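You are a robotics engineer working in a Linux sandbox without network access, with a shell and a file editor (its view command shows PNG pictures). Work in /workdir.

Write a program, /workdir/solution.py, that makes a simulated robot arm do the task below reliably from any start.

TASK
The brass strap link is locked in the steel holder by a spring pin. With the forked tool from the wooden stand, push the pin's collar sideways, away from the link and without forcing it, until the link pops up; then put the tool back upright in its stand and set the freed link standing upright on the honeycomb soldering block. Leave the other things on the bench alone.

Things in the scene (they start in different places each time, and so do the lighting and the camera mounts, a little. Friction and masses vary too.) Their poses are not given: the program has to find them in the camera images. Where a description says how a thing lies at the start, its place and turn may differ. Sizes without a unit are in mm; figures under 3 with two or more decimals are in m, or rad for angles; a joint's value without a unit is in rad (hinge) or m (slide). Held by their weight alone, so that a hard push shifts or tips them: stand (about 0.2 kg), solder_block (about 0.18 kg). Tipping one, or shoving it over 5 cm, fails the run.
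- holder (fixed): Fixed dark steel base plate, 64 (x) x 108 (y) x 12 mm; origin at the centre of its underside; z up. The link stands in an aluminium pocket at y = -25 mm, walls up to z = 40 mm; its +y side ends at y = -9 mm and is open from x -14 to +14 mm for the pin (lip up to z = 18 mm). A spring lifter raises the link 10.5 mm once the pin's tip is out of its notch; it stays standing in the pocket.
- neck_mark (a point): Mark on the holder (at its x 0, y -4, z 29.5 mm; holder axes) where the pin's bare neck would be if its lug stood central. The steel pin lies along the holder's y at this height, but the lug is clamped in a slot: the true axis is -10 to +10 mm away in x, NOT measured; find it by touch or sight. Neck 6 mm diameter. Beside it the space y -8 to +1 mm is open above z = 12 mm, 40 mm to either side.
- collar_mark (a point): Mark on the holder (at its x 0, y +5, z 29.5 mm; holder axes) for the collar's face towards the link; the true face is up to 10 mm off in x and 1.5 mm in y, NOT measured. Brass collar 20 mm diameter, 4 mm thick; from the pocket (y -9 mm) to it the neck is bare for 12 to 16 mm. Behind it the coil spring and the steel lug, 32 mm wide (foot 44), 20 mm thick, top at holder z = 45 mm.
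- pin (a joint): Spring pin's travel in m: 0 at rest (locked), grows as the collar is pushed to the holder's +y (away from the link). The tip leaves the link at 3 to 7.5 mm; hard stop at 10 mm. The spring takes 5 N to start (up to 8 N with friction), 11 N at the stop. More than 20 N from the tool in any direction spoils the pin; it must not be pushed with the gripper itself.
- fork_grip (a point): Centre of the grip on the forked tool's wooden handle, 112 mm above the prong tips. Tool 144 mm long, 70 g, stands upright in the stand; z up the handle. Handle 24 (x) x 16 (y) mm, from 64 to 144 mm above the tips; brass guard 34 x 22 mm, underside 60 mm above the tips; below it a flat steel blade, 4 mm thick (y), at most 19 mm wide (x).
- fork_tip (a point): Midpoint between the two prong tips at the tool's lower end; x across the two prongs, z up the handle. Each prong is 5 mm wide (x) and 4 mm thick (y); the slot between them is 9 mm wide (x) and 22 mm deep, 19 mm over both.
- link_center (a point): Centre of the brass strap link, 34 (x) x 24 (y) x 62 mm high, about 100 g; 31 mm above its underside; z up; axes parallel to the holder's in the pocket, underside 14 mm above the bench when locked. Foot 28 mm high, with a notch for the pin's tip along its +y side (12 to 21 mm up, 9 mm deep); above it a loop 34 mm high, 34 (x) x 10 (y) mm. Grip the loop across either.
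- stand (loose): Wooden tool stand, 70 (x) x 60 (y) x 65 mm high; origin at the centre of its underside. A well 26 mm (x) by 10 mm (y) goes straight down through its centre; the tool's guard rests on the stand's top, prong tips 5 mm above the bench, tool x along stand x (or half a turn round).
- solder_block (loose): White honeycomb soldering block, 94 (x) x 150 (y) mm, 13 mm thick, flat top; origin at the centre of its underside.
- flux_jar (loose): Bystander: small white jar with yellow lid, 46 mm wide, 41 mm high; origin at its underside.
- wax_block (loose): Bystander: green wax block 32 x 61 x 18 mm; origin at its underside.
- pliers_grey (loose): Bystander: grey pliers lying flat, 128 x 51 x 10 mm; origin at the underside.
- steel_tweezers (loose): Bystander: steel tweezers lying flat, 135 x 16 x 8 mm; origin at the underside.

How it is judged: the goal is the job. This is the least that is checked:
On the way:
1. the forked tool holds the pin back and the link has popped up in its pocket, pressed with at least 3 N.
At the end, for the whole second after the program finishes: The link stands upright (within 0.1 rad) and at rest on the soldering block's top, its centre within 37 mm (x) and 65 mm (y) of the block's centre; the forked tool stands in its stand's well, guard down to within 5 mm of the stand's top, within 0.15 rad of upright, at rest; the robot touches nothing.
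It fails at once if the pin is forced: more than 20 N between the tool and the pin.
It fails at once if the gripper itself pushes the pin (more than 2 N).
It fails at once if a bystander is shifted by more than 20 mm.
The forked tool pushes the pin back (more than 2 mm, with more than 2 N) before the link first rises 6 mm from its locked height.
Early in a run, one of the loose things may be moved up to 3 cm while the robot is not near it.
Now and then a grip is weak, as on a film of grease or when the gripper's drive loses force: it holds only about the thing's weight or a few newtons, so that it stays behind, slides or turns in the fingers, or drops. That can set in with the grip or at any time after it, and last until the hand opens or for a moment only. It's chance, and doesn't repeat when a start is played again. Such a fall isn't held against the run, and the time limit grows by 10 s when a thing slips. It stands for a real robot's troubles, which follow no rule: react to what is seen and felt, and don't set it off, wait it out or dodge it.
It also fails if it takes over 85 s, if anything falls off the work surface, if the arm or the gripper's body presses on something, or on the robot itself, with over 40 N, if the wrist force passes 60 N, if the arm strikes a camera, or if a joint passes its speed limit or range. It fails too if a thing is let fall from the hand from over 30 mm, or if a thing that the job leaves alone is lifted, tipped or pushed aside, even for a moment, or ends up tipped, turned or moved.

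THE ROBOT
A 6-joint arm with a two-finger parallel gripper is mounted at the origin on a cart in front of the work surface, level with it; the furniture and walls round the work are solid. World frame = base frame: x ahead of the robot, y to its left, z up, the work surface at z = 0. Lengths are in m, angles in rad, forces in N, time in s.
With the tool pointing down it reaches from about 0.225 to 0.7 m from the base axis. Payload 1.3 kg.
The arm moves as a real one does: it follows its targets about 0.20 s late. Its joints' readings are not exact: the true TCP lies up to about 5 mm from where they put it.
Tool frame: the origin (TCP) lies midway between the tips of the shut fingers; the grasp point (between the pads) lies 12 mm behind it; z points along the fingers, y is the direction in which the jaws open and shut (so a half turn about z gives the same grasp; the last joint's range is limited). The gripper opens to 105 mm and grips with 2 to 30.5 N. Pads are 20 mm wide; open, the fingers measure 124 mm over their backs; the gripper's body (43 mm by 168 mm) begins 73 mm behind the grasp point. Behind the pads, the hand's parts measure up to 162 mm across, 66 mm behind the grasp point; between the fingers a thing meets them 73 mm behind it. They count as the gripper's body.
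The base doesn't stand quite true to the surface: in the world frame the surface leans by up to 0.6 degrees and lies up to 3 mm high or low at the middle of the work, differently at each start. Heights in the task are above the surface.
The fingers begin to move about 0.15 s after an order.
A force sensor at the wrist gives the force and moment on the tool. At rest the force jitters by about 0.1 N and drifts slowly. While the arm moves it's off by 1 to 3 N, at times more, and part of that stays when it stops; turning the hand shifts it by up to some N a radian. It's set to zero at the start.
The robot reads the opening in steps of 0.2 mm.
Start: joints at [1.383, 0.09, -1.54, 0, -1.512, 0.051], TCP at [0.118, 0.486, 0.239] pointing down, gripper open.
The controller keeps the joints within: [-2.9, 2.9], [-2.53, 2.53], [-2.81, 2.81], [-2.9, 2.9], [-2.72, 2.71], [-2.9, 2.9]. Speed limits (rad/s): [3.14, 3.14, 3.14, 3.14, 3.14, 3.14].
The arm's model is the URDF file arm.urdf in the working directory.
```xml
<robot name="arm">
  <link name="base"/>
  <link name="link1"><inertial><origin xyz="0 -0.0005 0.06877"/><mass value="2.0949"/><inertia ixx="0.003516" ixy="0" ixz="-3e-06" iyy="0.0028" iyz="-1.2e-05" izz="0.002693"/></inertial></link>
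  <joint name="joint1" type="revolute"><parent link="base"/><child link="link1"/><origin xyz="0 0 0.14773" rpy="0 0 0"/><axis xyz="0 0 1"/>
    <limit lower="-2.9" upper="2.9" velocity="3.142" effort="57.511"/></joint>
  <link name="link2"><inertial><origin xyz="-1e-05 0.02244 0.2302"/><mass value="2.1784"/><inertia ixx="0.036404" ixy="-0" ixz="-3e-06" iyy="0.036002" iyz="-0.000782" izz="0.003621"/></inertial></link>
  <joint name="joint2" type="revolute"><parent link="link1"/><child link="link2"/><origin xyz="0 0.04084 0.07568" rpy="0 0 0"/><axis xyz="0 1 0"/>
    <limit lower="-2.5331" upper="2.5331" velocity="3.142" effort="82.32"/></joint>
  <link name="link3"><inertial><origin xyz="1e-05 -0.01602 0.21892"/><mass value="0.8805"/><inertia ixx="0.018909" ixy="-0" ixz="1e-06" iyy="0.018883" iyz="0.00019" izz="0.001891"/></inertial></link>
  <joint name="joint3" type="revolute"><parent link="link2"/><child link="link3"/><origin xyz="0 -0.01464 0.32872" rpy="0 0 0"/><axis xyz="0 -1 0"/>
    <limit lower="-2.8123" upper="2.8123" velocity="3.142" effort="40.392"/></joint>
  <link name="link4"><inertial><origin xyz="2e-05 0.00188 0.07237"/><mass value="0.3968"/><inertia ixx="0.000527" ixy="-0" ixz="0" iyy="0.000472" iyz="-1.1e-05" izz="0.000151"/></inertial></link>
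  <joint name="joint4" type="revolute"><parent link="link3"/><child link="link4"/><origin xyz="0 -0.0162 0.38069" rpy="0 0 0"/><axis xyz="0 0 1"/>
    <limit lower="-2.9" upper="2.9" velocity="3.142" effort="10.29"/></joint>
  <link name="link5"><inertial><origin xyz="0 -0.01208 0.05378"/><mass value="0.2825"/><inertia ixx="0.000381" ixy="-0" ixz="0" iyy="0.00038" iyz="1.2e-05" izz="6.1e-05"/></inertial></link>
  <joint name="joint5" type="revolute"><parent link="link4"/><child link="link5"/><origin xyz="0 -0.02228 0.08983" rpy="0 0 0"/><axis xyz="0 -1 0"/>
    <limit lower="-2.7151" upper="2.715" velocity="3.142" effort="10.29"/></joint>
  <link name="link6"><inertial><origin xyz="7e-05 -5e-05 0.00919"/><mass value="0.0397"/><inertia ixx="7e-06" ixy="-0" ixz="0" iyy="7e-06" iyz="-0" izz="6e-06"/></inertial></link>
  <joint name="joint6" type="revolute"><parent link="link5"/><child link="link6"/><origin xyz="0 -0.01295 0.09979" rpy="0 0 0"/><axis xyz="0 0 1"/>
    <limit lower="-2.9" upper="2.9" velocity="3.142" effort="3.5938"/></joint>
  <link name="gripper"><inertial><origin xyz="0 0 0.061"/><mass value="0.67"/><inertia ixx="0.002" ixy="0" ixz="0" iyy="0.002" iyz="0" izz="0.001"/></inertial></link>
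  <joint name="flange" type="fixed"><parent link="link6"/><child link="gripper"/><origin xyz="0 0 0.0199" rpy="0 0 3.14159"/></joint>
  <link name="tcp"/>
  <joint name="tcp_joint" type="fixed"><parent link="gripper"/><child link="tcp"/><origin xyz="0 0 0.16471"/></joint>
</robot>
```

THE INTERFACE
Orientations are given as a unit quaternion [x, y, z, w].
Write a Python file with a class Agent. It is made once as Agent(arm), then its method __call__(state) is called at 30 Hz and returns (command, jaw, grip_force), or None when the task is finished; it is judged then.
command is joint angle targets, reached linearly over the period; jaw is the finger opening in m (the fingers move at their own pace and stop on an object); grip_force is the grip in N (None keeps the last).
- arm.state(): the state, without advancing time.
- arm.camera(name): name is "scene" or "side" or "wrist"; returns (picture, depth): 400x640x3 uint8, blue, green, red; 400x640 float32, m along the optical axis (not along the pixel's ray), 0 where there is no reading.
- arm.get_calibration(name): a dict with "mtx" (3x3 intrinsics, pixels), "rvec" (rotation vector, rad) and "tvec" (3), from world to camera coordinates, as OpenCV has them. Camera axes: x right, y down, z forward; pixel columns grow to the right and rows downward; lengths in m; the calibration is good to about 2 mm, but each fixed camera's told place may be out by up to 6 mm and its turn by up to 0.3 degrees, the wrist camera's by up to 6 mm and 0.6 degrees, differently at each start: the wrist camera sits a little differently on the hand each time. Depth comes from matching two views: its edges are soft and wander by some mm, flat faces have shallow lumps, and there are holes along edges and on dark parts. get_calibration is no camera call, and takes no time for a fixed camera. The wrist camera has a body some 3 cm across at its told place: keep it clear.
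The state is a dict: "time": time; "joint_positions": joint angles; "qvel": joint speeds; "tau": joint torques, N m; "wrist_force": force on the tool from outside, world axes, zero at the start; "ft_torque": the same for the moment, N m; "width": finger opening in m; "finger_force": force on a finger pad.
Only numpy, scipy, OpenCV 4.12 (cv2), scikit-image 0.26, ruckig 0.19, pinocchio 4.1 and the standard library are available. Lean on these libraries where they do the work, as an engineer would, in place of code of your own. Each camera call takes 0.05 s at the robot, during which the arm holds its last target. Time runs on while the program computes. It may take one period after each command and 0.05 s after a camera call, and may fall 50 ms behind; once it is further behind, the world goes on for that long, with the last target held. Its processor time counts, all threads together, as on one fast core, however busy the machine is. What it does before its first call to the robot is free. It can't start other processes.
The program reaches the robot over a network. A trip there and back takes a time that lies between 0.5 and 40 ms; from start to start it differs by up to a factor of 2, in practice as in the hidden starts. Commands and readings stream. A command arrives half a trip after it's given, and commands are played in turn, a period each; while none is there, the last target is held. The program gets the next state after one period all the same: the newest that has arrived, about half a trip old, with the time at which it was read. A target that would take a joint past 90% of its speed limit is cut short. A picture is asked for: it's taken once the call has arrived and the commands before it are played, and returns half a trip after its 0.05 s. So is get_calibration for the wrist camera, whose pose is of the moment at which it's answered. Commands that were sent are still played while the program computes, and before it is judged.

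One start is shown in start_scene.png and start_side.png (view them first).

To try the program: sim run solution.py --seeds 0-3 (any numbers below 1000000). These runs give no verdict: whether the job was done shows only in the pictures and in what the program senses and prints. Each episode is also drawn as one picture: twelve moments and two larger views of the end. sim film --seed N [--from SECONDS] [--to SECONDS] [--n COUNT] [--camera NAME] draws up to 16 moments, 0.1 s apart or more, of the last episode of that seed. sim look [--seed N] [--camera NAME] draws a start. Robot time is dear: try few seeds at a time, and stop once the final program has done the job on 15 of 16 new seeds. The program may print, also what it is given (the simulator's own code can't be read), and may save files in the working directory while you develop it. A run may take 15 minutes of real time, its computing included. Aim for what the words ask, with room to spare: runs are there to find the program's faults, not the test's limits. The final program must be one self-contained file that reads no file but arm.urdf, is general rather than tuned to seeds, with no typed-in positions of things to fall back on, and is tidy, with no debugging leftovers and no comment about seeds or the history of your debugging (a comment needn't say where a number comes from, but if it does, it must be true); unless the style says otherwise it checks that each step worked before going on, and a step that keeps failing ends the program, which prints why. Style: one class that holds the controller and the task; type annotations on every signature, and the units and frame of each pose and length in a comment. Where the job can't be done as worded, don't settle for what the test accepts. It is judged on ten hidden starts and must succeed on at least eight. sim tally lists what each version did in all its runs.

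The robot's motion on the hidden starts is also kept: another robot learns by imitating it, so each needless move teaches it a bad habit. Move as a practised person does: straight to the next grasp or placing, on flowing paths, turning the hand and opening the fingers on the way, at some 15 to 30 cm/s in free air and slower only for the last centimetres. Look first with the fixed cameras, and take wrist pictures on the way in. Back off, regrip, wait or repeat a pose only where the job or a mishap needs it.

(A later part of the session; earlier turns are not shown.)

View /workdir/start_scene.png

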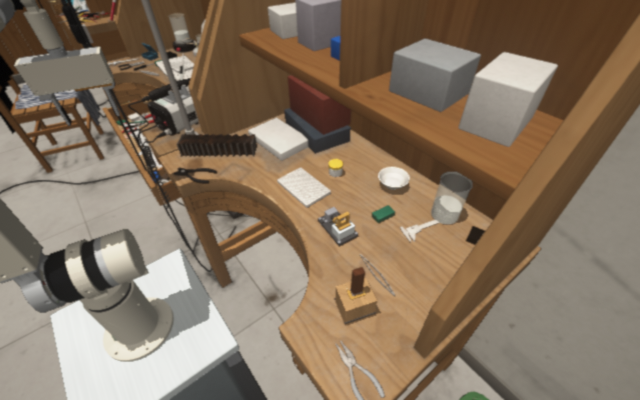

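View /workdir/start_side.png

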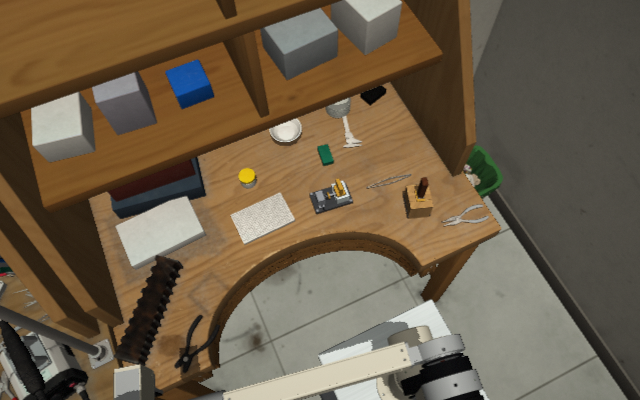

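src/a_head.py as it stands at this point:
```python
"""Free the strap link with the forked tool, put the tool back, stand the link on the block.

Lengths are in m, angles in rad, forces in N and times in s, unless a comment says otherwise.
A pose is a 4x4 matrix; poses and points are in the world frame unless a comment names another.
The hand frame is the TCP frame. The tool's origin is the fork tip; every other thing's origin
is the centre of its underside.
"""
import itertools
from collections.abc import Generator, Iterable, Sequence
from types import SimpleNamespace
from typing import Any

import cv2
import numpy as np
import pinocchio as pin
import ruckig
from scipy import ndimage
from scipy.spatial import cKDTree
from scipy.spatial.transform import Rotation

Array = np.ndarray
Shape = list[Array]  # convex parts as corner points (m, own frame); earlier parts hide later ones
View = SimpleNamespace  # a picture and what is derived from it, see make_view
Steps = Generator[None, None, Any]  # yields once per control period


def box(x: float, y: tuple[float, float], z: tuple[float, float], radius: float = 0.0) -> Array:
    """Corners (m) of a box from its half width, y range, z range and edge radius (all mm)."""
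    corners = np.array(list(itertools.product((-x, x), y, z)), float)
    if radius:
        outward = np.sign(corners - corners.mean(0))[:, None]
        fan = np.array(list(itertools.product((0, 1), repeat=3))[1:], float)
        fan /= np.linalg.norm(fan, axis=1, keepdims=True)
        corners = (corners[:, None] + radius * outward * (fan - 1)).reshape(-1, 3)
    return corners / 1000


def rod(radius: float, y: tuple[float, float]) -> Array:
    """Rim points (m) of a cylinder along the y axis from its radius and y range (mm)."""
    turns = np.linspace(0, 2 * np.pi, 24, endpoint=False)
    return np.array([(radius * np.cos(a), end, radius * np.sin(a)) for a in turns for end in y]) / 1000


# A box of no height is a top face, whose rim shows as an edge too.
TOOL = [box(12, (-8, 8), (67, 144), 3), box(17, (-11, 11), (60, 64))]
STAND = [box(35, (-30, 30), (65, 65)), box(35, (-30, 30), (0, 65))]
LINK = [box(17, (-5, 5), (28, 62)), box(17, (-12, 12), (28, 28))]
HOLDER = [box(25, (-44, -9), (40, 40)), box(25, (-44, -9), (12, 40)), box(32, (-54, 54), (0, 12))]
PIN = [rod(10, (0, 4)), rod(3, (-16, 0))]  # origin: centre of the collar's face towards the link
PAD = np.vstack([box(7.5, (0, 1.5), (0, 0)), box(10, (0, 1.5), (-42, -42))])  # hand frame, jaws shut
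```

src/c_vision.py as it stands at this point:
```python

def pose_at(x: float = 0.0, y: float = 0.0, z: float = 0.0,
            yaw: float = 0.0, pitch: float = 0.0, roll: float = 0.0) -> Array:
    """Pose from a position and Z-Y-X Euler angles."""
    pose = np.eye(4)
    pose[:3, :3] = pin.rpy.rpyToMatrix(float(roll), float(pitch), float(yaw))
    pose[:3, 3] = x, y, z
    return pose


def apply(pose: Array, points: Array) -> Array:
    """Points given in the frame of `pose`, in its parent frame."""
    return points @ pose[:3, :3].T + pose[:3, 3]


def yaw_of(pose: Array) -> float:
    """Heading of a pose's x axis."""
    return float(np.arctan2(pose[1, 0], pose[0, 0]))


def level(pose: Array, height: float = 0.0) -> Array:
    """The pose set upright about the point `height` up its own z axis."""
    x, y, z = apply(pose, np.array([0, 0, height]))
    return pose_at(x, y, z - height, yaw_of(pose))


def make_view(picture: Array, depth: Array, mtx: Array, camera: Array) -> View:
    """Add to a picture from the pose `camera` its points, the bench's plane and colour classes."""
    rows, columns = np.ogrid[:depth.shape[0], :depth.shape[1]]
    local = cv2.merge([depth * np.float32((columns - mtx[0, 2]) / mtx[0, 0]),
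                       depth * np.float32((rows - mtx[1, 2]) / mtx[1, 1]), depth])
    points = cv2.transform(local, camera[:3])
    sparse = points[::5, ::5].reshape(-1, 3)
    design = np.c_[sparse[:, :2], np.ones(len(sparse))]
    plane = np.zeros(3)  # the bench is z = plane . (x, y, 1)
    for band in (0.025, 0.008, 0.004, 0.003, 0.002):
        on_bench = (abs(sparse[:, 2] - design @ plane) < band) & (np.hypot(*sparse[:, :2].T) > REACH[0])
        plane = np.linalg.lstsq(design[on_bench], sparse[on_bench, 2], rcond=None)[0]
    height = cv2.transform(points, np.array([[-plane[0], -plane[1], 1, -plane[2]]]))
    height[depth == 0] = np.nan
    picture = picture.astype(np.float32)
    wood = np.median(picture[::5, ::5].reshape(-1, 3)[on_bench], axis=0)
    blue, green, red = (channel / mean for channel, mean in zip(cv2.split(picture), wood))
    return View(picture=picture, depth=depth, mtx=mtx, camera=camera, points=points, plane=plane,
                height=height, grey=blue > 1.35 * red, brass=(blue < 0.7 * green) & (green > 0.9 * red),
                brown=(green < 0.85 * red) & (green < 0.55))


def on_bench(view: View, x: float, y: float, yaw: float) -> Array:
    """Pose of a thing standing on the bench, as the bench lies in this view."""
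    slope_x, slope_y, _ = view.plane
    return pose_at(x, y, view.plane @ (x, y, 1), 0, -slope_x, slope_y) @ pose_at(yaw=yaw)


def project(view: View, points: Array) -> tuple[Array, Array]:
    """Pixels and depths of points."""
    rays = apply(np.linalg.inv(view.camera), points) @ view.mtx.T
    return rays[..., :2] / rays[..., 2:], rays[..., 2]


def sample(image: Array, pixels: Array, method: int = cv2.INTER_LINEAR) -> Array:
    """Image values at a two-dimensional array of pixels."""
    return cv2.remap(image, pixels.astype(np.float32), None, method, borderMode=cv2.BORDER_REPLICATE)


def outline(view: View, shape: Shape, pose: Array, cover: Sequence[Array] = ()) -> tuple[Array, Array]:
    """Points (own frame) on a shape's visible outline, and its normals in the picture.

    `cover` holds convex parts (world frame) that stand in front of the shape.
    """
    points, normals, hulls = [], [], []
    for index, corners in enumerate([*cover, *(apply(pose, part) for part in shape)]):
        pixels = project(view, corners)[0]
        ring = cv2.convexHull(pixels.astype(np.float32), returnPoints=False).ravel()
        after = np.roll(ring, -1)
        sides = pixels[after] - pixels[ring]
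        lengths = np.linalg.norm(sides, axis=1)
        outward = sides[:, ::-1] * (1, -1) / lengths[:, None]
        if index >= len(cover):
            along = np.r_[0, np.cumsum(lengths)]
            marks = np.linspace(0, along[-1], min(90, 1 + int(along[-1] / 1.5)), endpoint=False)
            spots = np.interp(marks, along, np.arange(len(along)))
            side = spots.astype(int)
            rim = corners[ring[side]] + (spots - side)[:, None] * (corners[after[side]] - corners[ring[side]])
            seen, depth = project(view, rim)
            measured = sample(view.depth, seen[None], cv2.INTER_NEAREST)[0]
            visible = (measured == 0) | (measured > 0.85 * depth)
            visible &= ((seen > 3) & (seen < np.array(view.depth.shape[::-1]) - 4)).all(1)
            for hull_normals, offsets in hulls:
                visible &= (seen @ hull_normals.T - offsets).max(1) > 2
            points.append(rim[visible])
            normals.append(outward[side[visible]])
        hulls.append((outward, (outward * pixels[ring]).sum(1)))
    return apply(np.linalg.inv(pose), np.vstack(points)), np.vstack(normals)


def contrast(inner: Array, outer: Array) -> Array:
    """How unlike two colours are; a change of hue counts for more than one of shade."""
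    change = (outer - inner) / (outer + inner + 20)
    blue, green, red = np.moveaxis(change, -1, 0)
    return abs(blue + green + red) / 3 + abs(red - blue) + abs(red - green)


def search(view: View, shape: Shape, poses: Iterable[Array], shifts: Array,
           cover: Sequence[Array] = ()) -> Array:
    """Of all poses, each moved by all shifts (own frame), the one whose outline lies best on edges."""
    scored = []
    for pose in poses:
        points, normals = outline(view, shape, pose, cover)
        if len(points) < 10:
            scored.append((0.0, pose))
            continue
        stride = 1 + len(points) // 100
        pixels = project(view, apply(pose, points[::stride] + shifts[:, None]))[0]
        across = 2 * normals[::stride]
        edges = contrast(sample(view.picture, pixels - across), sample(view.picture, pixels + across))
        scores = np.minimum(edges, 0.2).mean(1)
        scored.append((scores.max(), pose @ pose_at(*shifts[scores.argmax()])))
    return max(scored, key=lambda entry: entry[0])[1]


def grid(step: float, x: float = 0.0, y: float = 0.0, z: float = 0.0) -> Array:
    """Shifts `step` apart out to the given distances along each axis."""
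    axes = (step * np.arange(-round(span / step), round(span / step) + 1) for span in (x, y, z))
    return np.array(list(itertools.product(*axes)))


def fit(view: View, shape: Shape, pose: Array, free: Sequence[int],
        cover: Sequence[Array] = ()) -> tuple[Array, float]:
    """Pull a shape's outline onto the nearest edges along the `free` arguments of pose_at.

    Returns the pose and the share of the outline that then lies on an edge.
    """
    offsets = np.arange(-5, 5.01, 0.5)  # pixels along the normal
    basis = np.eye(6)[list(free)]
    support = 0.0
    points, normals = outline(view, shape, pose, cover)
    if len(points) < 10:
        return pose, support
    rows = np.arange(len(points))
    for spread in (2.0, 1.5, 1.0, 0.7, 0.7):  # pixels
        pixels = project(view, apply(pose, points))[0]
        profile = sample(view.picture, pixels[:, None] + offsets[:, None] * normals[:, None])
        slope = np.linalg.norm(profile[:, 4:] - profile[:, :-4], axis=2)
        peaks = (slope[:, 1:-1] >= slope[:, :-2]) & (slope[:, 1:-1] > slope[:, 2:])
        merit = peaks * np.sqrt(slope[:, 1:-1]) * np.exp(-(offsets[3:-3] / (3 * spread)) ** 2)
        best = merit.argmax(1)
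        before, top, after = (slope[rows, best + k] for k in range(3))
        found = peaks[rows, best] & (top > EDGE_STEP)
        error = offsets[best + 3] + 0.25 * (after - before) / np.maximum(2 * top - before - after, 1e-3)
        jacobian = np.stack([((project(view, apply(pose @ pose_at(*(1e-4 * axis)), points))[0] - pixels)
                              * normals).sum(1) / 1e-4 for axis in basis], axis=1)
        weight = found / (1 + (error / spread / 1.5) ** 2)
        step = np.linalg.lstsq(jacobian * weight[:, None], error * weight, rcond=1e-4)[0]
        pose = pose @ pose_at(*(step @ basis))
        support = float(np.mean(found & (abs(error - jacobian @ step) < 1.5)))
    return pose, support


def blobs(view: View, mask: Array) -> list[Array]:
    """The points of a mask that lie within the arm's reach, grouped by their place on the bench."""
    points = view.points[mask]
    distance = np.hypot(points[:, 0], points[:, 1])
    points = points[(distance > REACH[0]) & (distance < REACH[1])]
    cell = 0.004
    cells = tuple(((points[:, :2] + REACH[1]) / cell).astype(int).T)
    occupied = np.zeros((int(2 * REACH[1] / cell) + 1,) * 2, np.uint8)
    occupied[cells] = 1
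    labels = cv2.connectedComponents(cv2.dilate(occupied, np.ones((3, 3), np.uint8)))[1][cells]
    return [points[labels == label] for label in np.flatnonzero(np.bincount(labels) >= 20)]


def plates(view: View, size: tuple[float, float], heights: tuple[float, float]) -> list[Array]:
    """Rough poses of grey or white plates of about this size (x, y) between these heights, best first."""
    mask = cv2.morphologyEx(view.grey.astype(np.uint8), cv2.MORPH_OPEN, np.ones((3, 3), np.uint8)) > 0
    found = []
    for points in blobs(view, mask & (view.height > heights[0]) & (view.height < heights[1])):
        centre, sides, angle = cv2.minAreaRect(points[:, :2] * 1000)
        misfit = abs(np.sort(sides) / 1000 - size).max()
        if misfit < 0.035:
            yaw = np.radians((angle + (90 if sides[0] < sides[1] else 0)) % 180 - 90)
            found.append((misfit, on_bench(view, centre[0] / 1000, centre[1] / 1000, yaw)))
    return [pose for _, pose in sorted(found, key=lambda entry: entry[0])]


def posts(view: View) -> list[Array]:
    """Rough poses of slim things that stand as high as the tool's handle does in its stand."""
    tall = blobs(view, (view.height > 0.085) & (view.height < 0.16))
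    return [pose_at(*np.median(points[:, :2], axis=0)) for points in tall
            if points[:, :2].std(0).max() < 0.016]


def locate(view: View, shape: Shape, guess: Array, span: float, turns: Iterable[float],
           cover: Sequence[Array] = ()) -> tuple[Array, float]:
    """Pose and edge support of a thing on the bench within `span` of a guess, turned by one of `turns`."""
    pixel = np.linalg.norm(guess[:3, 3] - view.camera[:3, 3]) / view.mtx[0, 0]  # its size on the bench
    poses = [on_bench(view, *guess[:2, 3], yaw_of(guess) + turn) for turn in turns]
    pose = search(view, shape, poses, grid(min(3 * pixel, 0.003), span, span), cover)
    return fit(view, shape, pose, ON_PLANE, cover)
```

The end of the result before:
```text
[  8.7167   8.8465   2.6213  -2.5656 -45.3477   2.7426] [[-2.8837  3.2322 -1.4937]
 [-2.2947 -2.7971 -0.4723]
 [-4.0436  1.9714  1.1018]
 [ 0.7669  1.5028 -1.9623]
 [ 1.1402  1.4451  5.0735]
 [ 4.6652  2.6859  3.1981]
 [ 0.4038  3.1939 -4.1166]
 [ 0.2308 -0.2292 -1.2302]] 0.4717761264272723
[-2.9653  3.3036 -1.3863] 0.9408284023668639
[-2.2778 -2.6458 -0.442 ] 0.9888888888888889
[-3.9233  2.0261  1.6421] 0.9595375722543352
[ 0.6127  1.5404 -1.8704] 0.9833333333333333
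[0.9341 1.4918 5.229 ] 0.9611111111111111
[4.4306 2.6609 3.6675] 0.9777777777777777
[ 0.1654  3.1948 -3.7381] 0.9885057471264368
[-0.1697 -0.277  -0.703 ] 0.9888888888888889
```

```bash
cd /workdir; python - <<'E'
s=open('src/a_head.py').read()
s=s[:s.index('# A box of no height')]+'''# A box of no height is a top face, whose rim shows as an edge too.
TOOL = [box(12, (-8, 8), (68, 144), 3), box(17, (-11, 11), (60, 64))]
STAND = [box(35, (-30, 30), (65, 65)), box(35, (-30, 30), (0, 65))]
LINK = [box(17, (-5, 5), (28, 62)), box(17, (-12, 12), (28, 28))]
HOLDER = [box(25, (-44, -9), (40, 40)), box(25, (-44, -9), (12, 40)), box(32, (-54, 54), (0, 12))]
BLOCK = [box(47, (-75, 75), (0, 13))]
# Lug top, collar and neck, about the centre of the collar's face towards the link.
PIN = [box(15.5, (16, 35), (14, 15.5)), rod(10, (0, 4)), rod(3, (-16, 0))]
PAD = box(8.8, (0, 2.7), (-44, -1.5))  # hand frame, the +y finger with the jaws shut

'''
s=s.replace("from scipy import ndimage\nfrom scipy.spatial import cKDTree\nfrom scipy.spatial.transform import Rotation\n","").replace("import Generator,","import Callable, Generator,").replace("import itertools\n","import itertools\nfrom collections import Counter, deque\n")
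open('src/a_head.py','w').write(s)
s=open('src/c_vision.py').read()
s=s.replace('''    mask = cv2.morphologyEx(view.grey.astype(np.uint8), cv2.MORPH_OPEN, np.ones((3, 3), np.uint8)) > 0
''','''    mask = view.grey & ~(view.height < heights[0]) & ~(view.height > heights[1])
    mask = cv2.morphologyEx(mask.astype(np.uint8), cv2.MORPH_OPEN, np.ones((thinnest, thinnest), np.uint8))
''').replace("blobs(view, mask & (view.height > heights[0]) & (view.height < heights[1]))","blobs(view, mask > 0)").replace("points = view.points[mask]","points = view.points[mask & (view.depth > 0)]")
s=s.replace('''heights: tuple[float, float]) -> list[Array]:
    """Rough poses of grey or white plates of about this size (x, y) between these heights, best first."""''','''heights: tuple[float, float], thinnest: int) -> list[Array]:
    """Rough poses of grey or white plates of about this size (x, y) between these heights.

    Streaks narrower than `thinnest` pixels are left out.
    """''')
s=s.replace('''        misfit = abs(np.sort(sides) / 1000 - size).max()
        if misfit < 0.035:''','''        if abs(np.sort(sides) / 1000 - size).max() < 0.035:''').replace("found.append((misfit, on_bench(view, centre[0] / 1000, centre[1] / 1000, yaw)))","found.append(pose_at(centre[0] / 1000, centre[1] / 1000, 0, yaw))").replace("return [pose for _, pose in sorted(found, key=lambda entry: entry[0])]","return found")
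s+='''
def solid_points(view: View) -> Array:
    """Points on whatever stands above the bench, without the smear along depth edges."""
    kernel = np.ones((3, 3), np.uint8)
    nearest = cv2.erode(np.where(view.depth > 0, view.depth, np.inf), kernel)
    smooth = cv2.dilate(view.depth, kernel) - nearest < 10 * view.depth / view.mtx[0, 0]
    keep = smooth & (view.height > 0.02) & (view.height < 0.6)
    points = np.c_[view.points[keep][:, :2], view.height[keep]]
    points = points[np.hypot(points[:, 0], points[:, 1]) < REACH[1] + 0.15]
    cells = np.round(points / 0.008).astype(int) @ (1, 1000, 1000000)
    _, group, counts = np.unique(cells, return_inverse=True, return_counts=True)
    return np.stack([np.bincount(group, axis) / counts for axis in points.T], axis=1)[counts > 1]


def grip_at(height: float, turn: float, lean: float, depth: float) -> Array:
    """Hand pose in a thing's frame: the fingers cross its axis `height` up, `depth` behind their tips."""
    return pose_at(0, 0, height, turn, -lean) @ DOWN @ pose_at(z=depth)


def coordinates(hand: Array) -> Array:
    """Position and Z-Y-X Euler angles of a hand pose; the angles are zero when it points down."""
    return np.r_[hand[:3, 3], pin.rpy.matrixToRpy((hand @ DOWN)[:3, :3])[::-1]]


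def drawn_back(hand: Array, back: float, up: float) -> Array:
    """A hand pose moved back against its heading, and up."""
    return pose_at(-back * np.cos(yaw_of(hand)), -back * np.sin(yaw_of(hand)), up) @ hand


def require(condition: bool, problem: str) -> None:
    """End the present step as failed unless the condition holds."""
    if not condition:
        raise RuntimeError(problem)

'''
open('src/c_vision.py','w').write(s)
E
cat > src/b_const.py <<'E'
TIP_IN_STAND = 0.005  # height of the fork tip with the guard on the stand
LINK_LOCKED = (0.0, -0.025, 0.014)  # holder frame
LINK_RISE = 0.0105
LINK_HEIGHT = 0.062
COLLAR_MARK = (0.0, 0.005, 0.0295)  # holder frame
BLOCK_TOP = 0.013
STAND_WITH_TOOL = [part + (0, 0, TIP_IN_STAND) for part in TOOL] + STAND
HOLDER_WITH_LINK = [part + LINK_LOCKED for part in LINK] + HOLDER

PERIOD = 1 / 30
REACH = (0.25, 0.68)  # from the base axis
DOWN = np.diag([1.0, -1.0, -1.0, 1.0])
# Centres and half sizes (hand frame) of boxes round the gripper's body and the wrist.
HAND_BOXES = [((0, 0, -0.123), (0.022, 0.084, 0.045)), ((0, 0, -0.245), (0.035, 0.035, 0.078))]
CAMERA_HALF_SIZE = 0.02
CLEARANCE = 0.012  # wanted between the hand and anything it does not touch
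FAST, NEAR, TOUCH, PUSH = 0.28, 0.12, 0.02, 0.01  # m/s
TURN_RADIUS = 0.22  # a turn of 1 rad takes as long as a move of this length
JOINT_SPEED = 1.9  # rad/s
GRIP_FORCE = 30.5
BUMP_FORCE = 25.0
PUSH_FORCE = 14.0

TOOL_CARRY = 0.098  # height of the fork tip in transit, above the risen link
LINK_CARRY = 0.062  # height of the link's underside in transit, above the lug
# The tool and the pin are both viewed from this far back and up, so that camera errors cancel.
VIEW_OFFSET = (0.065, 0.068)
FORK_DEPTH = 0.012  # fork tip below the pin's axis while pushing
FORK_GAP = 0.007  # middle of the blade from the collar's face on the way down
TRIES = 4

EDGE_STEP = 8.0  # least change of colour across an edge, in 8-bit levels
ON_PLANE = (0, 1, 3)  # x, y and yaw among the arguments of pose_at
SEEN = 0.6  # least edge support of a thing that counts as found

E
cat > src/d_agent.py <<'E'

class Agent:
    """The controller and the task. The task is a generator that yields once per control period."""

    def __init__(self, arm: Any) -> None:
        cv2.setNumThreads(1)
        self.model = pin.buildModelFromUrdf("arm.urdf")
        self.data = self.model.createData()
        self.tcp = self.model.getFrameId("tcp")
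        self.arm = arm
        self.state = arm.state()
        self.joints = np.array(self.state["joint_positions"], float)  # the last command
        self.goal = coordinates(self._forward(self.joints))  # where the moves begun so far end
        self.pending = np.zeros((0, 6))  # the way left to the goal in each coming period
        self.jaw = self.state["width"]
        self.forces = deque(maxlen=6)  # the latest wrist forces, world axes
        self.mount = np.eye(4)  # the wrist camera in the hand frame
        self.obstacles = np.zeros((0, 3))
        self.stand = self.holder = self.block = self.link = None  # poses, once seen
        self.held = None  # "tool" or "link"
        self.grip = np.eye(4)  # the hand in the held thing's frame
        self.grip_width = 0.0
        self.grip_trusted = True
        self.tool_stowed = True
        self.link_freed = False
        self.link_placed = False
        self.steps = self._task()

    def __call__(self, state: dict[str, Any]) -> tuple[Array, float, float] | None:
        self.state = state
        self.forces.append(np.array(state["wrist_force"]))
        try:
            next(self.steps)
        except StopIteration:
            return None
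        self.joints = self._inverse(self.goal - self.pending[:1].sum(0), self.joints)
        self.pending = self.pending[1:]
        return self.joints, self.jaw, GRIP_FORCE

    # ---- The task ----

    def _task(self) -> Steps:
        """Take the step that the state of things calls for, until done or one keeps failing."""
        failures = Counter()
        while not self.link_placed:
            step = self._next_step()
            name = step.__name__.replace("_", " ").strip()
            try:
                yield from step()
            except RuntimeError as problem:
                failures[name] += 1
                self.grip_trusted = False
                print(f"{self.state['time']:.1f} s: '{name}' failed: {problem}")
                if failures[name] == TRIES:
                    print(f"Giving up: '{name}' failed {TRIES} times.")
                    return
                yield
        print("Done: the tool is in its stand and the link stands on the block.")

    def _next_step(self) -> Callable[[], Steps]:
        """A tool whose grip is in doubt goes back to its stand, to be gripped afresh."""
        if self.link is None:
            return self._survey
        if self.held == "tool":
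            return self._push_pin if self.grip_trusted and not self.link_freed else self._stow_tool
        if self.held == "link":
            return self._place_link
        if not self.tool_stowed:
            return self._recover_tool
        return self._take_link if self.link_freed else self._take_tool

    def _survey(self) -> Steps:
        """Find the things and the obstacles with the fixed cameras."""
        self._calibrate_wrist_camera()
        views = self._overview()
        half_circle = np.arange(-1.5, 1.6, 0.15)
        either_way = np.add.outer((0, np.pi), (-0.15, 0, 0.15)).ravel()
        self.stand = self._best("stand", [
            locate(view, STAND_WITH_TOOL, guess, 0.015, half_circle) for view in views for guess in posts(view)])
        self.holder = self._best("holder", [
            locate(view, HOLDER_WITH_LINK, guess, 0.012, either_way)
            for view in views for guess in plates(view, (0.064, 0.108), (0.004, 0.05), 3)])
        self.block = self._best("soldering block", [
            locate(view, BLOCK, guess, 0.015, (-0.1, 0, 0.1))
            for view in views for guess in plates(view, (0.094, 0.150), (0.003, 0.022), 9)])
        points = np.vstack([solid_points(view) for view in views])
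        self._forward(self.joints)
        spine = [*(joint.translation for joint in self.data.oMi), self.data.oMf[self.tcp].translation]
        robot = np.vstack([np.linspace(start, end, 10) for start, end in itertools.pairwise(spine)])
        on_robot = KDTree(robot).query(points)[0] < 0.12
        on_stand = (np.linalg.norm(points[:, :2] - self.stand[:2, 3], axis=1) < 0.05) & (points[:, 2] < 0.17)
        self.obstacles = points[~on_robot & ~on_stand]
        self.link = self.holder @ pose_at(*LINK_LOCKED)
        yield

    def _take_tool(self) -> Steps:
        """Grip the handle low down, where the push has the least leverage, and draw the tool out."""
        self.jaw = 0.05
        for _ in range(TRIES):
            expected = self.stand @ pose_at(z=TIP_IN_STAND) @ self._tool_grip()
            yield from self._move(drawn_back(expected, *VIEW_OFFSET))
            view = yield from self._steady_look()
            stand = self._sight_stand(view, STAND_WITH_TOOL)
            grip = self._tool_grip()
            if abs(yaw_of(self.stand @ grip) - yaw_of(expected)) < 0.5:
                break
        tool, support = self._sight_stowed_tool(view, stand)
        self.tool_stowed = support > SEEN
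        require(self.tool_stowed, "the tool is not in its stand")
        grasp = level(tool, grip[2, 3]) @ grip
        yield from self._move(drawn_back(grasp, 0.012, 0.025), blend=0.03)
        yield from self._move(grasp, NEAR)
        yield from self._close("tool", tool)
        self.tool_stowed = False
        yield from self._move(drawn_back(grasp, 0, TOOL_CARRY - TIP_IN_STAND))
        self._check_grip(self._look("wrist"))

    def _push_pin(self) -> Steps:
        """Set the fork astride the neck and push the collar until the link has popped up."""
        mark = self.holder @ pose_at(*COLLAR_MARK)
        yield from self._move(drawn_back(mark @ pose_at(y=-FORK_GAP) @ self.grip, *VIEW_OFFSET))
        view = yield from self._steady_look()
        collar = self._sight_pin(view)
        self._check_grip(view)
        require(self.grip_trusted, "the tool has shifted in the fingers")
        neck = collar @ pose_at(y=-FORK_GAP)
        try:
            for sideways in (0, 0.002, -0.002, 0.004, -0.004):
                neck = collar @ pose_at(sideways, -FORK_GAP)
                yield from self._move(neck @ pose_at(z=0.008 if sideways else 0.02) @ self.grip, blend=0.004)
                yield from self._move(neck @ pose_at(z=0.008) @ self.grip, TOUCH, blend=0.001)
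                yield from self._feel(neck @ pose_at(z=-FORK_DEPTH) @ self.grip, TOUCH, 3.0)
                if self._held_in(neck)[2] < -FORK_DEPTH / 2:
                    break
            else:
                raise RuntimeError("the fork does not go over the neck")
            yield from self._press_collar(neck)
        except RuntimeError:
            yield from self._withdraw_fork(neck)
            raise
        yield from self._withdraw_fork(neck)

    def _press_collar(self, neck: Array) -> Steps:
        """Push along the y axis of `neck`, further each time that the link is seen to be still down."""
        depth = self._held_in(neck)[2]
        rest = np.mean(self.forces, axis=0)

        def overloaded() -> bool:
            return np.linalg.norm(self.forces[-1] - rest) > PUSH_FORCE

        for stroke in (0.014, 0.016, 0.018, 0.020):
            stopped = yield from self._move(neck @ pose_at(0, stroke, depth) @ self.grip, PUSH, until=overloaded)
            yield from self._wait(0.3)
            self.link_freed = self._link_is_up(self._look("wrist"))
            if self.link_freed or stopped:
                break
        require(self.link_freed, "the link has not popped up")

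    def _withdraw_fork(self, neck: Array) -> Steps:
        """Let the spring back gently, then lift the fork off the neck."""
        depth = self._held_in(neck)[2]
        yield from self._move(neck @ pose_at(z=depth) @ self.grip, 2 * TOUCH, blend=0.001)
        yield from self._move(neck @ pose_at(z=TOOL_CARRY - COLLAR_MARK[2]) @ self.grip, blend=0.015)

    def _stow_tool(self) -> Steps:
        """Lower the blade into the well until the guard is felt on the stand, and let go."""
        yield from self._move(drawn_back(self.stand @ self.grip, 0.03, TOOL_CARRY))
        view = yield from self._steady_look()
        self._sight_stand(view, STAND)
        self._check_grip(view)
        seat = self.stand @ pose_at(z=TIP_IN_STAND)
        seated = seat @ self.grip
        yield from self._move(drawn_back(seated, 0, 0.078), blend=0.004)
        yield from self._move(drawn_back(seated, 0, 0.066), 2 * TOUCH, blend=0.003)
        for height, speed, blend in ((0.048, 2 * TOUCH, 0.003), (0.005, NEAR, 0.002), (-0.004, TOUCH, 0)):
            if (yield from self._feel(drawn_back(seated, 0, height), speed, 4.0, blend)):
                break
        if self._held_in(seat)[2] > 0.005:
            yield from self._move(drawn_back(seated, 0, TOOL_CARRY), NEAR)
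            raise RuntimeError("the tool does not go down its well")
        yield from self._open()
        self.tool_stowed = True
        yield from self._move(drawn_back(seated, 0.03, 0.09), blend=0.015)

    def _recover_tool(self) -> Steps:
        yield
        raise RuntimeError("todo")

    def _take_link(self) -> Steps:
        """Grip the link's loop and lift it out of the pocket."""
        self.link = self.holder @ pose_at(*LINK_LOCKED) @ pose_at(z=LINK_RISE)
        options = [grip_at(0.055, turn, lean, 0.016)
                   for turn in (0, np.pi / 2, -np.pi / 2) for lean in (0.35, 0.2, 0.5, 0.05)]
        grip = self._choose_grip(options, lambda grip: [
            drawn_back(self.link @ grip, 0.035, 0.07), self.link @ grip, self._link_spot(grip) @ grip])
        self.jaw = 0.036 + 0.024 * abs(grip[0, 1])
        yield from self._move(drawn_back(self.link @ grip, 0.035, 0.07))
        self._review(self._overview())
        view = yield from self._steady_look()
        link, support = self._sight_link(view, self.link[2, 3] - self.holder[2, 3])
        require(support > SEEN, "the link is not seen")
        grasp = level(link, grip[2, 3]) @ grip
        yield from self._move(drawn_back(grasp, 0.008, 0.03), blend=0.02)
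        yield from self._move(grasp, NEAR)
        yield from self._close("link", link)
        yield from self._move(drawn_back(grasp, 0, LINK_CARRY - LINK_LOCKED[2] - LINK_RISE), NEAR)
        self._check_grip(self._look("wrist"))

    def _place_link(self) -> Steps:
        """Lower the link until the block is felt, let go, and see that it stands."""
        spot = self._link_spot(self.grip)
        placed = spot @ self.grip
        yield from self._move(drawn_back(placed, 0, LINK_CARRY - BLOCK_TOP), blend=0.03)
        yield from self._move(drawn_back(placed, 0, 0.014), NEAR, blend=0.002)
        yield from self._move(drawn_back(placed, 0, 0.006), TOUCH, blend=0.001)
        touched = yield from self._feel(drawn_back(placed, 0, -0.012), TOUCH, 3.0)
        yield from self._open()
        self.link = spot
        yield from self._move(drawn_back(placed, 0.025, 0.06))
        view = yield from self._steady_look()
        link, support = self._sight_link(view, BLOCK_TOP)
        self.link_placed = support > SEEN
        require(self.link_placed, "the link does not stand on the block")

    # ---- Seeing ----

    def _look(self, name: str) -> View:
        """Take a picture; the wrist camera's pose comes from the joints and its corrected mount."""
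        calibration = self.calibrations[name]
        picture, depth = self.arm.camera(name)
        camera = calibration["pose"]
        if name == "wrist":
            joints = (np.array(self.state["joint_positions"]) + self.arm.state()["joint_positions"]) / 2
            camera = self._forward(joints) @ self.mount
        return make_view(picture, depth, calibration["mtx"], camera)

    def _overview(self) -> list[View]:
        """Pictures from both fixed cameras."""
        return [self._look("scene"), self._look("side")]

    def _steady_look(self) -> Steps:
        """Return a wrist picture, taken as soon as the hand has all but stopped."""
        yield
        for _ in range(20):
            joints = np.array(self.state["joint_positions"])
            jacobian = pin.computeFrameJacobian(self.model, self.data, joints, self.tcp)
            if np.linalg.norm(jacobian[:3] @ self.state["qvel"]) < 0.012:
                break
            yield
        return self._look("wrist")

    def _calibrate_wrist_camera(self) -> None:
        """Read the calibrations, and shift the wrist camera's mount until the pads appear where they are."""
        self.calibrations = {}
        for name in ("scene", "side", "wrist"):
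            told = self.arm.get_calibration(name)
            pose = pin.SE3(pin.exp3(np.ravel(told["rvec"])), np.ravel(told["tvec"])).inverse().homogeneous
            self.calibrations[name] = {"mtx": np.array(told["mtx"]), "pose": pose}
        hand = self._hand()
        self.mount = np.linalg.inv(hand) @ self.calibrations["wrist"]["pose"]
        view = self._look("wrist")
        pads = [(PAD + (0, self.state["width"] / 2, 0)) * (1, side, 1) for side in (1, -1)]
        seen, support = fit(view, pads, search(view, pads, [hand], grid(0.0015, 0.008, 0.008, 0.008)), (0, 1, 2))
        require(support > SEEN, "the wrist camera does not see the finger pads")
        self.mount = np.linalg.inv(seen) @ view.camera

    @staticmethod
    def _best(name: str, sightings: list[tuple[Array, float]]) -> Array:
        """The best supported of several poses of a thing, set upright on the plane z = 0."""
        pose, support = max(sightings, key=lambda sighting: sighting[1], default=(None, 0.0))
        require(support > SEEN, f"the {name} is not seen")
        return pose_at(*pose[:2, 3], 0, yaw_of(pose))

    def _review(self, views: list[View]) -> None:
        """Follow the block, which may have been moved, and see that the tool is still in its stand."""
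        turns = np.arange(-0.3, 0.31, 0.1)
        self.block = self._best("soldering block", [
            (self.block, SEEN + 0.1), *(locate(view, BLOCK, self.block, 0.036, turns) for view in views)])
        self.tool_stowed = any(locate(view, STAND_WITH_TOOL, self.stand, 0.015, (0,))[1] > SEEN for view in views)
        require(self.tool_stowed, "the tool is not in its stand")

    def _sight_stand(self, view: View, shape: Shape) -> Array:
        """Update the stand's pose from a wrist picture; return it as it leans in that picture."""
        stand, support = locate(view, shape, self.stand, 0.015, (-0.07, 0, 0.07))
        if support < 0.8:
            stand, support = locate(view, shape, self.stand, 0.042, np.arange(-0.42, 0.43, 0.07))
        require(support > SEEN, "the stand is not seen")
        self.stand = level(stand, 0.05)
        return stand

    @staticmethod
    def _sight_stowed_tool(view: View, stand: Array) -> tuple[Array, float]:
        """Pose and edge support of the tool, which has some play in its well."""
        poses = [stand @ pose_at(0, 0, TIP_IN_STAND, turn) for turn in np.arange(-0.3, 0.31, 0.1)]
        return fit(view, TOOL, search(view, TOOL, poses, grid(0.001, 0.004, 0.004)), ON_PLANE)

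    def _sight_pin(self, view: View) -> Array:
        """Update the holder's pose from a wrist picture; return the pose of the collar's face."""
        holder, support = locate(view, HOLDER_WITH_LINK, self.holder, 0.021, np.arange(-0.1, 0.11, 0.05))
        require(support > SEEN, "the holder is not seen")
        self.holder = level(holder, COLLAR_MARK[2])
        cover = [apply(holder, part) for part in HOLDER_WITH_LINK[:3]]
        collar = search(view, PIN, [holder @ pose_at(*COLLAR_MARK)], grid(0.001, 0.011, 0.002), cover)
        collar, support = fit(view, PIN, collar, (0, 1), cover)
        require(support > SEEN / 2, "the pin is not seen")
        return level(collar)

    def _link_is_up(self, view: View) -> bool:
        """Whether the top of the loop stands nearer its risen height than its locked one."""
        high = view.brass & (view.height > 0.06)
        points = apply(np.linalg.inv(self.holder @ pose_at(*LINK_LOCKED)), view.points[high])
        heights = view.height[high][(abs(points[:, :2]) < (0.016, 0.006)).all(1)]
        return len(heights) > 30 and np.percentile(heights, 70) > LINK_LOCKED[2] + LINK_HEIGHT + 0.6 * LINK_RISE

    def _sight_link(self, view: View, height: float) -> tuple[Array, float]:
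        """Pose and edge support of the link, standing near its last pose with its underside at `height`."""
        raised = [part + (0, 0, height) for part in LINK]
        pose, support = locate(view, raised, self.link, 0.012, (-0.1, 0, 0.1))
        return pose @ pose_at(z=height), support

    def _check_grip(self, view: View) -> None:
        """See in a wrist picture whether the held thing has slid or turned, and if so follow it."""

    # ---- Planning ----

    def _tool_grip(self) -> Array:
        """The grip on the handle: across its flats, which bear the push, unless a wall is in the way."""
        tool = self.stand @ pose_at(z=TIP_IN_STAND)
        neck = self.holder @ pose_at(*COLLAR_MARK)
        options = [grip_at(0.092, turn, lean, 0.018) for turn in (0, -np.pi / 2, np.pi / 2)
                   for lean in (0.35, 0.45, 0.55, 0.65, 0.75)]
        return self._choose_grip(options, lambda grip: [
            drawn_back(tool @ grip, *VIEW_OFFSET), tool @ grip, drawn_back(self.stand @ grip, 0, TOOL_CARRY),
            drawn_back(self.holder @ grip, 0, TOOL_CARRY), neck @ grip])

    def _link_spot(self, grip: Array) -> Array:
        """Where the link is to stand: on the middle of the block."""
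        return pose_at(*self.block[:2, 3], self.holder[2, 3] + BLOCK_TOP, yaw_of(self.holder))

    def _choose_grip(self, options: list[Array], stations: Callable[[Array], list[Array]]) -> Array:
        """The first grip with room to spare at all its hand poses, or else the one with the most room."""
        best, most = None, 0.0
        for grip in options:
            hands = stations(grip)
            room = min(self._room(hand) for hand in hands)
            if room > most and self._trace([coordinates(hand) for hand in hands]) is not None:
                best, most = grip, room
                if room > CLEARANCE:
                    break
        require(best is not None, "no grip leaves room for the hand")
        return best

    def _room(self, hand: Array) -> float:
        """Least distance from the gripper's body, the wrist and its camera to any obstacle."""
        points = self.obstacles
        if self.link_freed and self.tool_stowed:
            points = np.vstack([points, apply(self.stand, np.vstack(STAND_WITH_TOOL))])
        points = apply(np.linalg.inv(hand), points)
        points = points[(abs(points[:, 0]) < 0.15) & (abs(points[:, 1]) < 0.15)]
        boxes = [*HAND_BOXES, (self.mount[:3, 3], CAMERA_HALF_SIZE)]
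        return min(np.linalg.norm(np.maximum(abs(points - centre) - half, 0), axis=1).min(initial=0.05)
                   for centre, half in boxes)

    def _trace(self, goals: list[Array]) -> Array | None:
        """Joint angles at even steps along straight moves through these coordinates; None if out of range."""
        path = [self._inverse(self.goal, self.joints)]
        for start, end in itertools.pairwise([self.goal, *goals]):
            for place in np.linspace(start, end, 13)[1:]:
                path.append(self._inverse(place, path[-1]))
                reached = np.allclose(coordinates(self._forward(path[-1])), place, atol=1e-3)
                if not reached or abs(path[-1][4]) < 0.15:
                    return None
        return np.array(path)

    # ---- Moving ----

    def _forward(self, joints: Array) -> Array:
        """Hand pose at these joint angles."""
        pin.framesForwardKinematics(self.model, self.data, joints)
        return self.data.oMf[self.tcp].homogeneous.copy()

    def _inverse(self, place: Array, joints: Array) -> Array:
        """Joint angles near `joints`, and within their range, that put the hand at these coordinates."""
        target = pose_at(*place) @ DOWN
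        limits = self.model.upperPositionLimit - 0.05
        for _ in range(12):
            error = pin.log6(np.linalg.inv(self._forward(joints)) @ target).vector
            if abs(error).max() < 1e-5:
                break
            jacobian = pin.computeFrameJacobian(self.model, self.data, joints, self.tcp)
            step = jacobian.T @ np.linalg.solve(jacobian @ jacobian.T + 1e-6 * np.eye(6), error)
            joints = np.clip(joints + step * min(1, 0.3 / abs(step).max()), -limits, limits)
        return joints

    def _hand(self) -> Array:
        """Hand pose as the joints read now."""
        return self._forward(np.array(self.state["joint_positions"]))

    def _held_in(self, frame: Array) -> Array:
        """Present position of the held thing's origin in the given frame."""
        return (np.linalg.inv(frame) @ self._hand() @ np.linalg.inv(self.grip))[:3, 3]

    def _move(self, hand: Array, speed: float = FAST, blend: float = 0.0,
              until: Callable[[], bool] | None = None) -> Steps:
        """Move straight to a hand pose; return whether `until` stopped the move short.

        With `blend`, return that far from the end: the rest overlaps the next move and rounds the corner.
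        """
        goal = coordinates(hand)
        path = self._trace([goal])
        require(path is not None, "the arm cannot reach there")
        way = goal - self.goal
        length = max(np.linalg.norm(way[:3]), TURN_RADIUS * np.linalg.norm(way[3:]), 1e-4)
        joint_travel = abs(np.diff(path, axis=0)).max() * (len(path) - 1)
        request, profile = ruckig.InputParameter(1), ruckig.Trajectory(1)
        request.current_position, request.target_position = [length], [0.0]
        request.max_velocity = [min(speed, JOINT_SPEED * length / max(joint_travel, 1e-6))]
        request.max_acceleration, request.max_jerk = [0.9], [7.0]
        ruckig.Ruckig(1).calculate(request, profile)
        left = np.array([profile.at_time(time)[0][0] for time in np.arange(0, profile.duration, PERIOD) + PERIOD])
        self.pending = np.pad(self.pending, ((0, max(0, len(left) - len(self.pending))), (0, 0)))
        self.pending[:len(left)] += np.outer(left / length, way)
        self.goal = goal
        bump = max(BUMP_FORCE, np.linalg.norm(self.forces[-1]) + 10)
        for distance in left:
            yield
            dropped = self.held is not None and self.state["width"] < self.grip_width - 0.005
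            bumped = np.linalg.norm(self.forces[-1]) > bump
            if dropped or bumped or (until and until()):
                self.goal, self.pending = coordinates(self._hand()), self.pending[:0]
                if dropped:
                    self.held = None
                require(not dropped, "the thing has slipped out of the fingers")
                require(not bumped, "the hand has run into something")
                return True
            if distance < blend:
                break
        return False

    def _feel(self, hand: Array, speed: float, force: float, blend: float = 0.0) -> Steps:
        """Move down to a hand pose; return whether an upward force stopped the move short."""
        rest = np.mean(self.forces, axis=0)
        return (yield from self._move(hand, speed, blend, lambda: self.forces[-1][2] - rest[2] > force))

    def _wait(self, seconds: float) -> Steps:
        """Let this much time pass."""
        yield from itertools.repeat(None, round(seconds / PERIOD))

    def _close(self, name: str, thing: Array) -> Steps:
        """Shut the jaws on a thing with this pose and note how it sits between them."""
        self.jaw = 0.0
        widths = deque(maxlen=4)
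        opening = self.state["width"]
        for _ in range(45):
            yield
            widths.append(self.state["width"])
            if widths[-1] < opening - 0.003 and len(widths) == 4 and np.ptp(widths) < 0.0005:
                break
        self.grip_width = widths[-1]
        if not 0.006 < self.grip_width < opening - 0.008:
            self.jaw = opening
            yield from self._wait(0.4)
            yield from self._move(drawn_back(self._hand(), 0, 0.08))
            raise RuntimeError(f"the jaws did not shut on the {name}")
        self.held, self.grip_trusted = name, True
        self.grip = np.linalg.inv(squared(np.linalg.inv(self._hand()) @ thing))

    def _open(self) -> Steps:
        """Let go of the held thing."""
        self.held = None
        self.jaw = self.grip_width + 0.026
        for _ in range(30):
            yield
            if self.state["width"] > self.grip_width + 0.006:
                return
        raise RuntimeError("the jaws do not open")
E
cat >> src/c_vision.py <<'E'

def squared(thing: Array) -> Array:
    """A thing's pose in the hand frame once the jaws have centred it and laid its faces on the pads."""
    axis = abs(thing[1, :3]).argmax()
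    normal = thing[:3, axis] * np.sign(thing[1, axis])
    pose = pose_at(thing[0, 3], 0, thing[2, 3])
    pose[:3, :3] = pin.Quaternion.FromTwoVectors(normal, np.array([0.0, 1.0, 0.0])).matrix() @ thing[:3, :3]
    return pose

E
sed -i 's/^import ruckig$/import ruckig\nfrom scipy.spatial import KDTree/' src/a_head.py
cat > src/z_debug.py <<'E'

import pickle, time as _t, sys as _s
_Base=Agent; _fit=fit; FITS=[]; _mv=make_view; RAW=[]; VERB=globals().get('VERB',0)
def make_view(*a):
    v=_mv(*a); v.id=len(RAW); RAW.append([a,None]); return v
def fit(view,shape,pose,free,*a,**k):
    r=_fit(view,shape,pose,free,*a,**k); f=_s._getframe(1); FITS.append((view.id,shape,r,f.f_code.co_name+'<'+f.f_back.f_code.co_name)); return r
class Agent(_Base):
    def __init__(s,arm):
        s.log=[]; s.stepname=''; s.notes=[]; super().__init__(arm)
    def _look(s,n):
        v=super()._look(n); RAW[-1][1]=dict(name=n,t=s.state['time'],held=s.held,grip=s.grip,mount=s.mount,width=s.state['width'],step=s.stepname); return v
    def _next_step(s):
        f=super()._next_step(); s.stepname=f.__name__; s.notes.append('%s@%.1f'%(f.__name__,s.state['time'])); return f
    def _choose_grip(s,o,st,*a,**k):
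        g=super()._choose_grip(o,st,*a,**k); c=coordinates(g); s.notes.append('(turn %.1f lean %.2f room %.0f)'%(c[3],-c[4],1e3*min(s._room(h) for h in st(g)))); return g
    def tamper(s,r): return r
    def __call__(s,st):
        try: r=super().__call__(st)
        except Exception:
            import traceback; print(traceback.format_exc()); r=None
        g=s.steps; names=[]
        while g is not None and hasattr(g,'gi_code'): names.append(g.gi_code.co_name); g=g.gi_yieldfrom
        s.names=names
        s.log.append((st,s.joints,s.jaw,'/'.join(names[1:])))
        if r is None or st['time']>83:
            tag='%06d'%int(abs(s.calibrations['scene']['pose'][0,3])*1e7%1e6); print('TAG',tag,' '.join(s.notes))
            pickle.dump(dict(log=s.log,raw=RAW,fits=FITS,holder=s.holder,stand=s.stand,block=s.block,obst=s.obstacles),open(f'data/r_{tag}.pkl','wb')); return None
        return s.tamper(r)
E
cat > run.sh <<'E'
#!/bin/bash
# usage: run.sh seeds [extra file]
cd /workdir; cat src/[a-d]_*.py > solution.py; cat solution.py src/z_debug.py $2 > dbg.py
sim run dbg.py --seeds $1 > out.txt; cat out.txt | sed "s/  peaks (.*limit)://" | grep -v -e 'printed:' -e drawn
awk '/^seed [0-9]+:/{s=$2+0} /TAG/{system("mv data/r_"$2".pkl data/run"s".pkl")} /drawn/{system("mv "$5" pics/run"$2".png")}' out.txt
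E
chmod +x run.sh; ./run.sh 1
```

```text
seed 1: ran (24.8 s, 0.17 s of it while the program computed)
 {'wrist_N': 8.89, 'joint_speed': 0.58}
    Done: the tool is in its stand and the link stands on the block.
    TAG 243982 _survey@0.0 _take_tool@0.3 (turn 0.0 lean 0.55 room 25) (turn 0.0 lean 0.55 room 25) _push_pin@5.0 _stow_tool@11.7 _take_link@16.3 (turn 0.0 lean 0.35 room 40) _place_link@19.7
1 run
```

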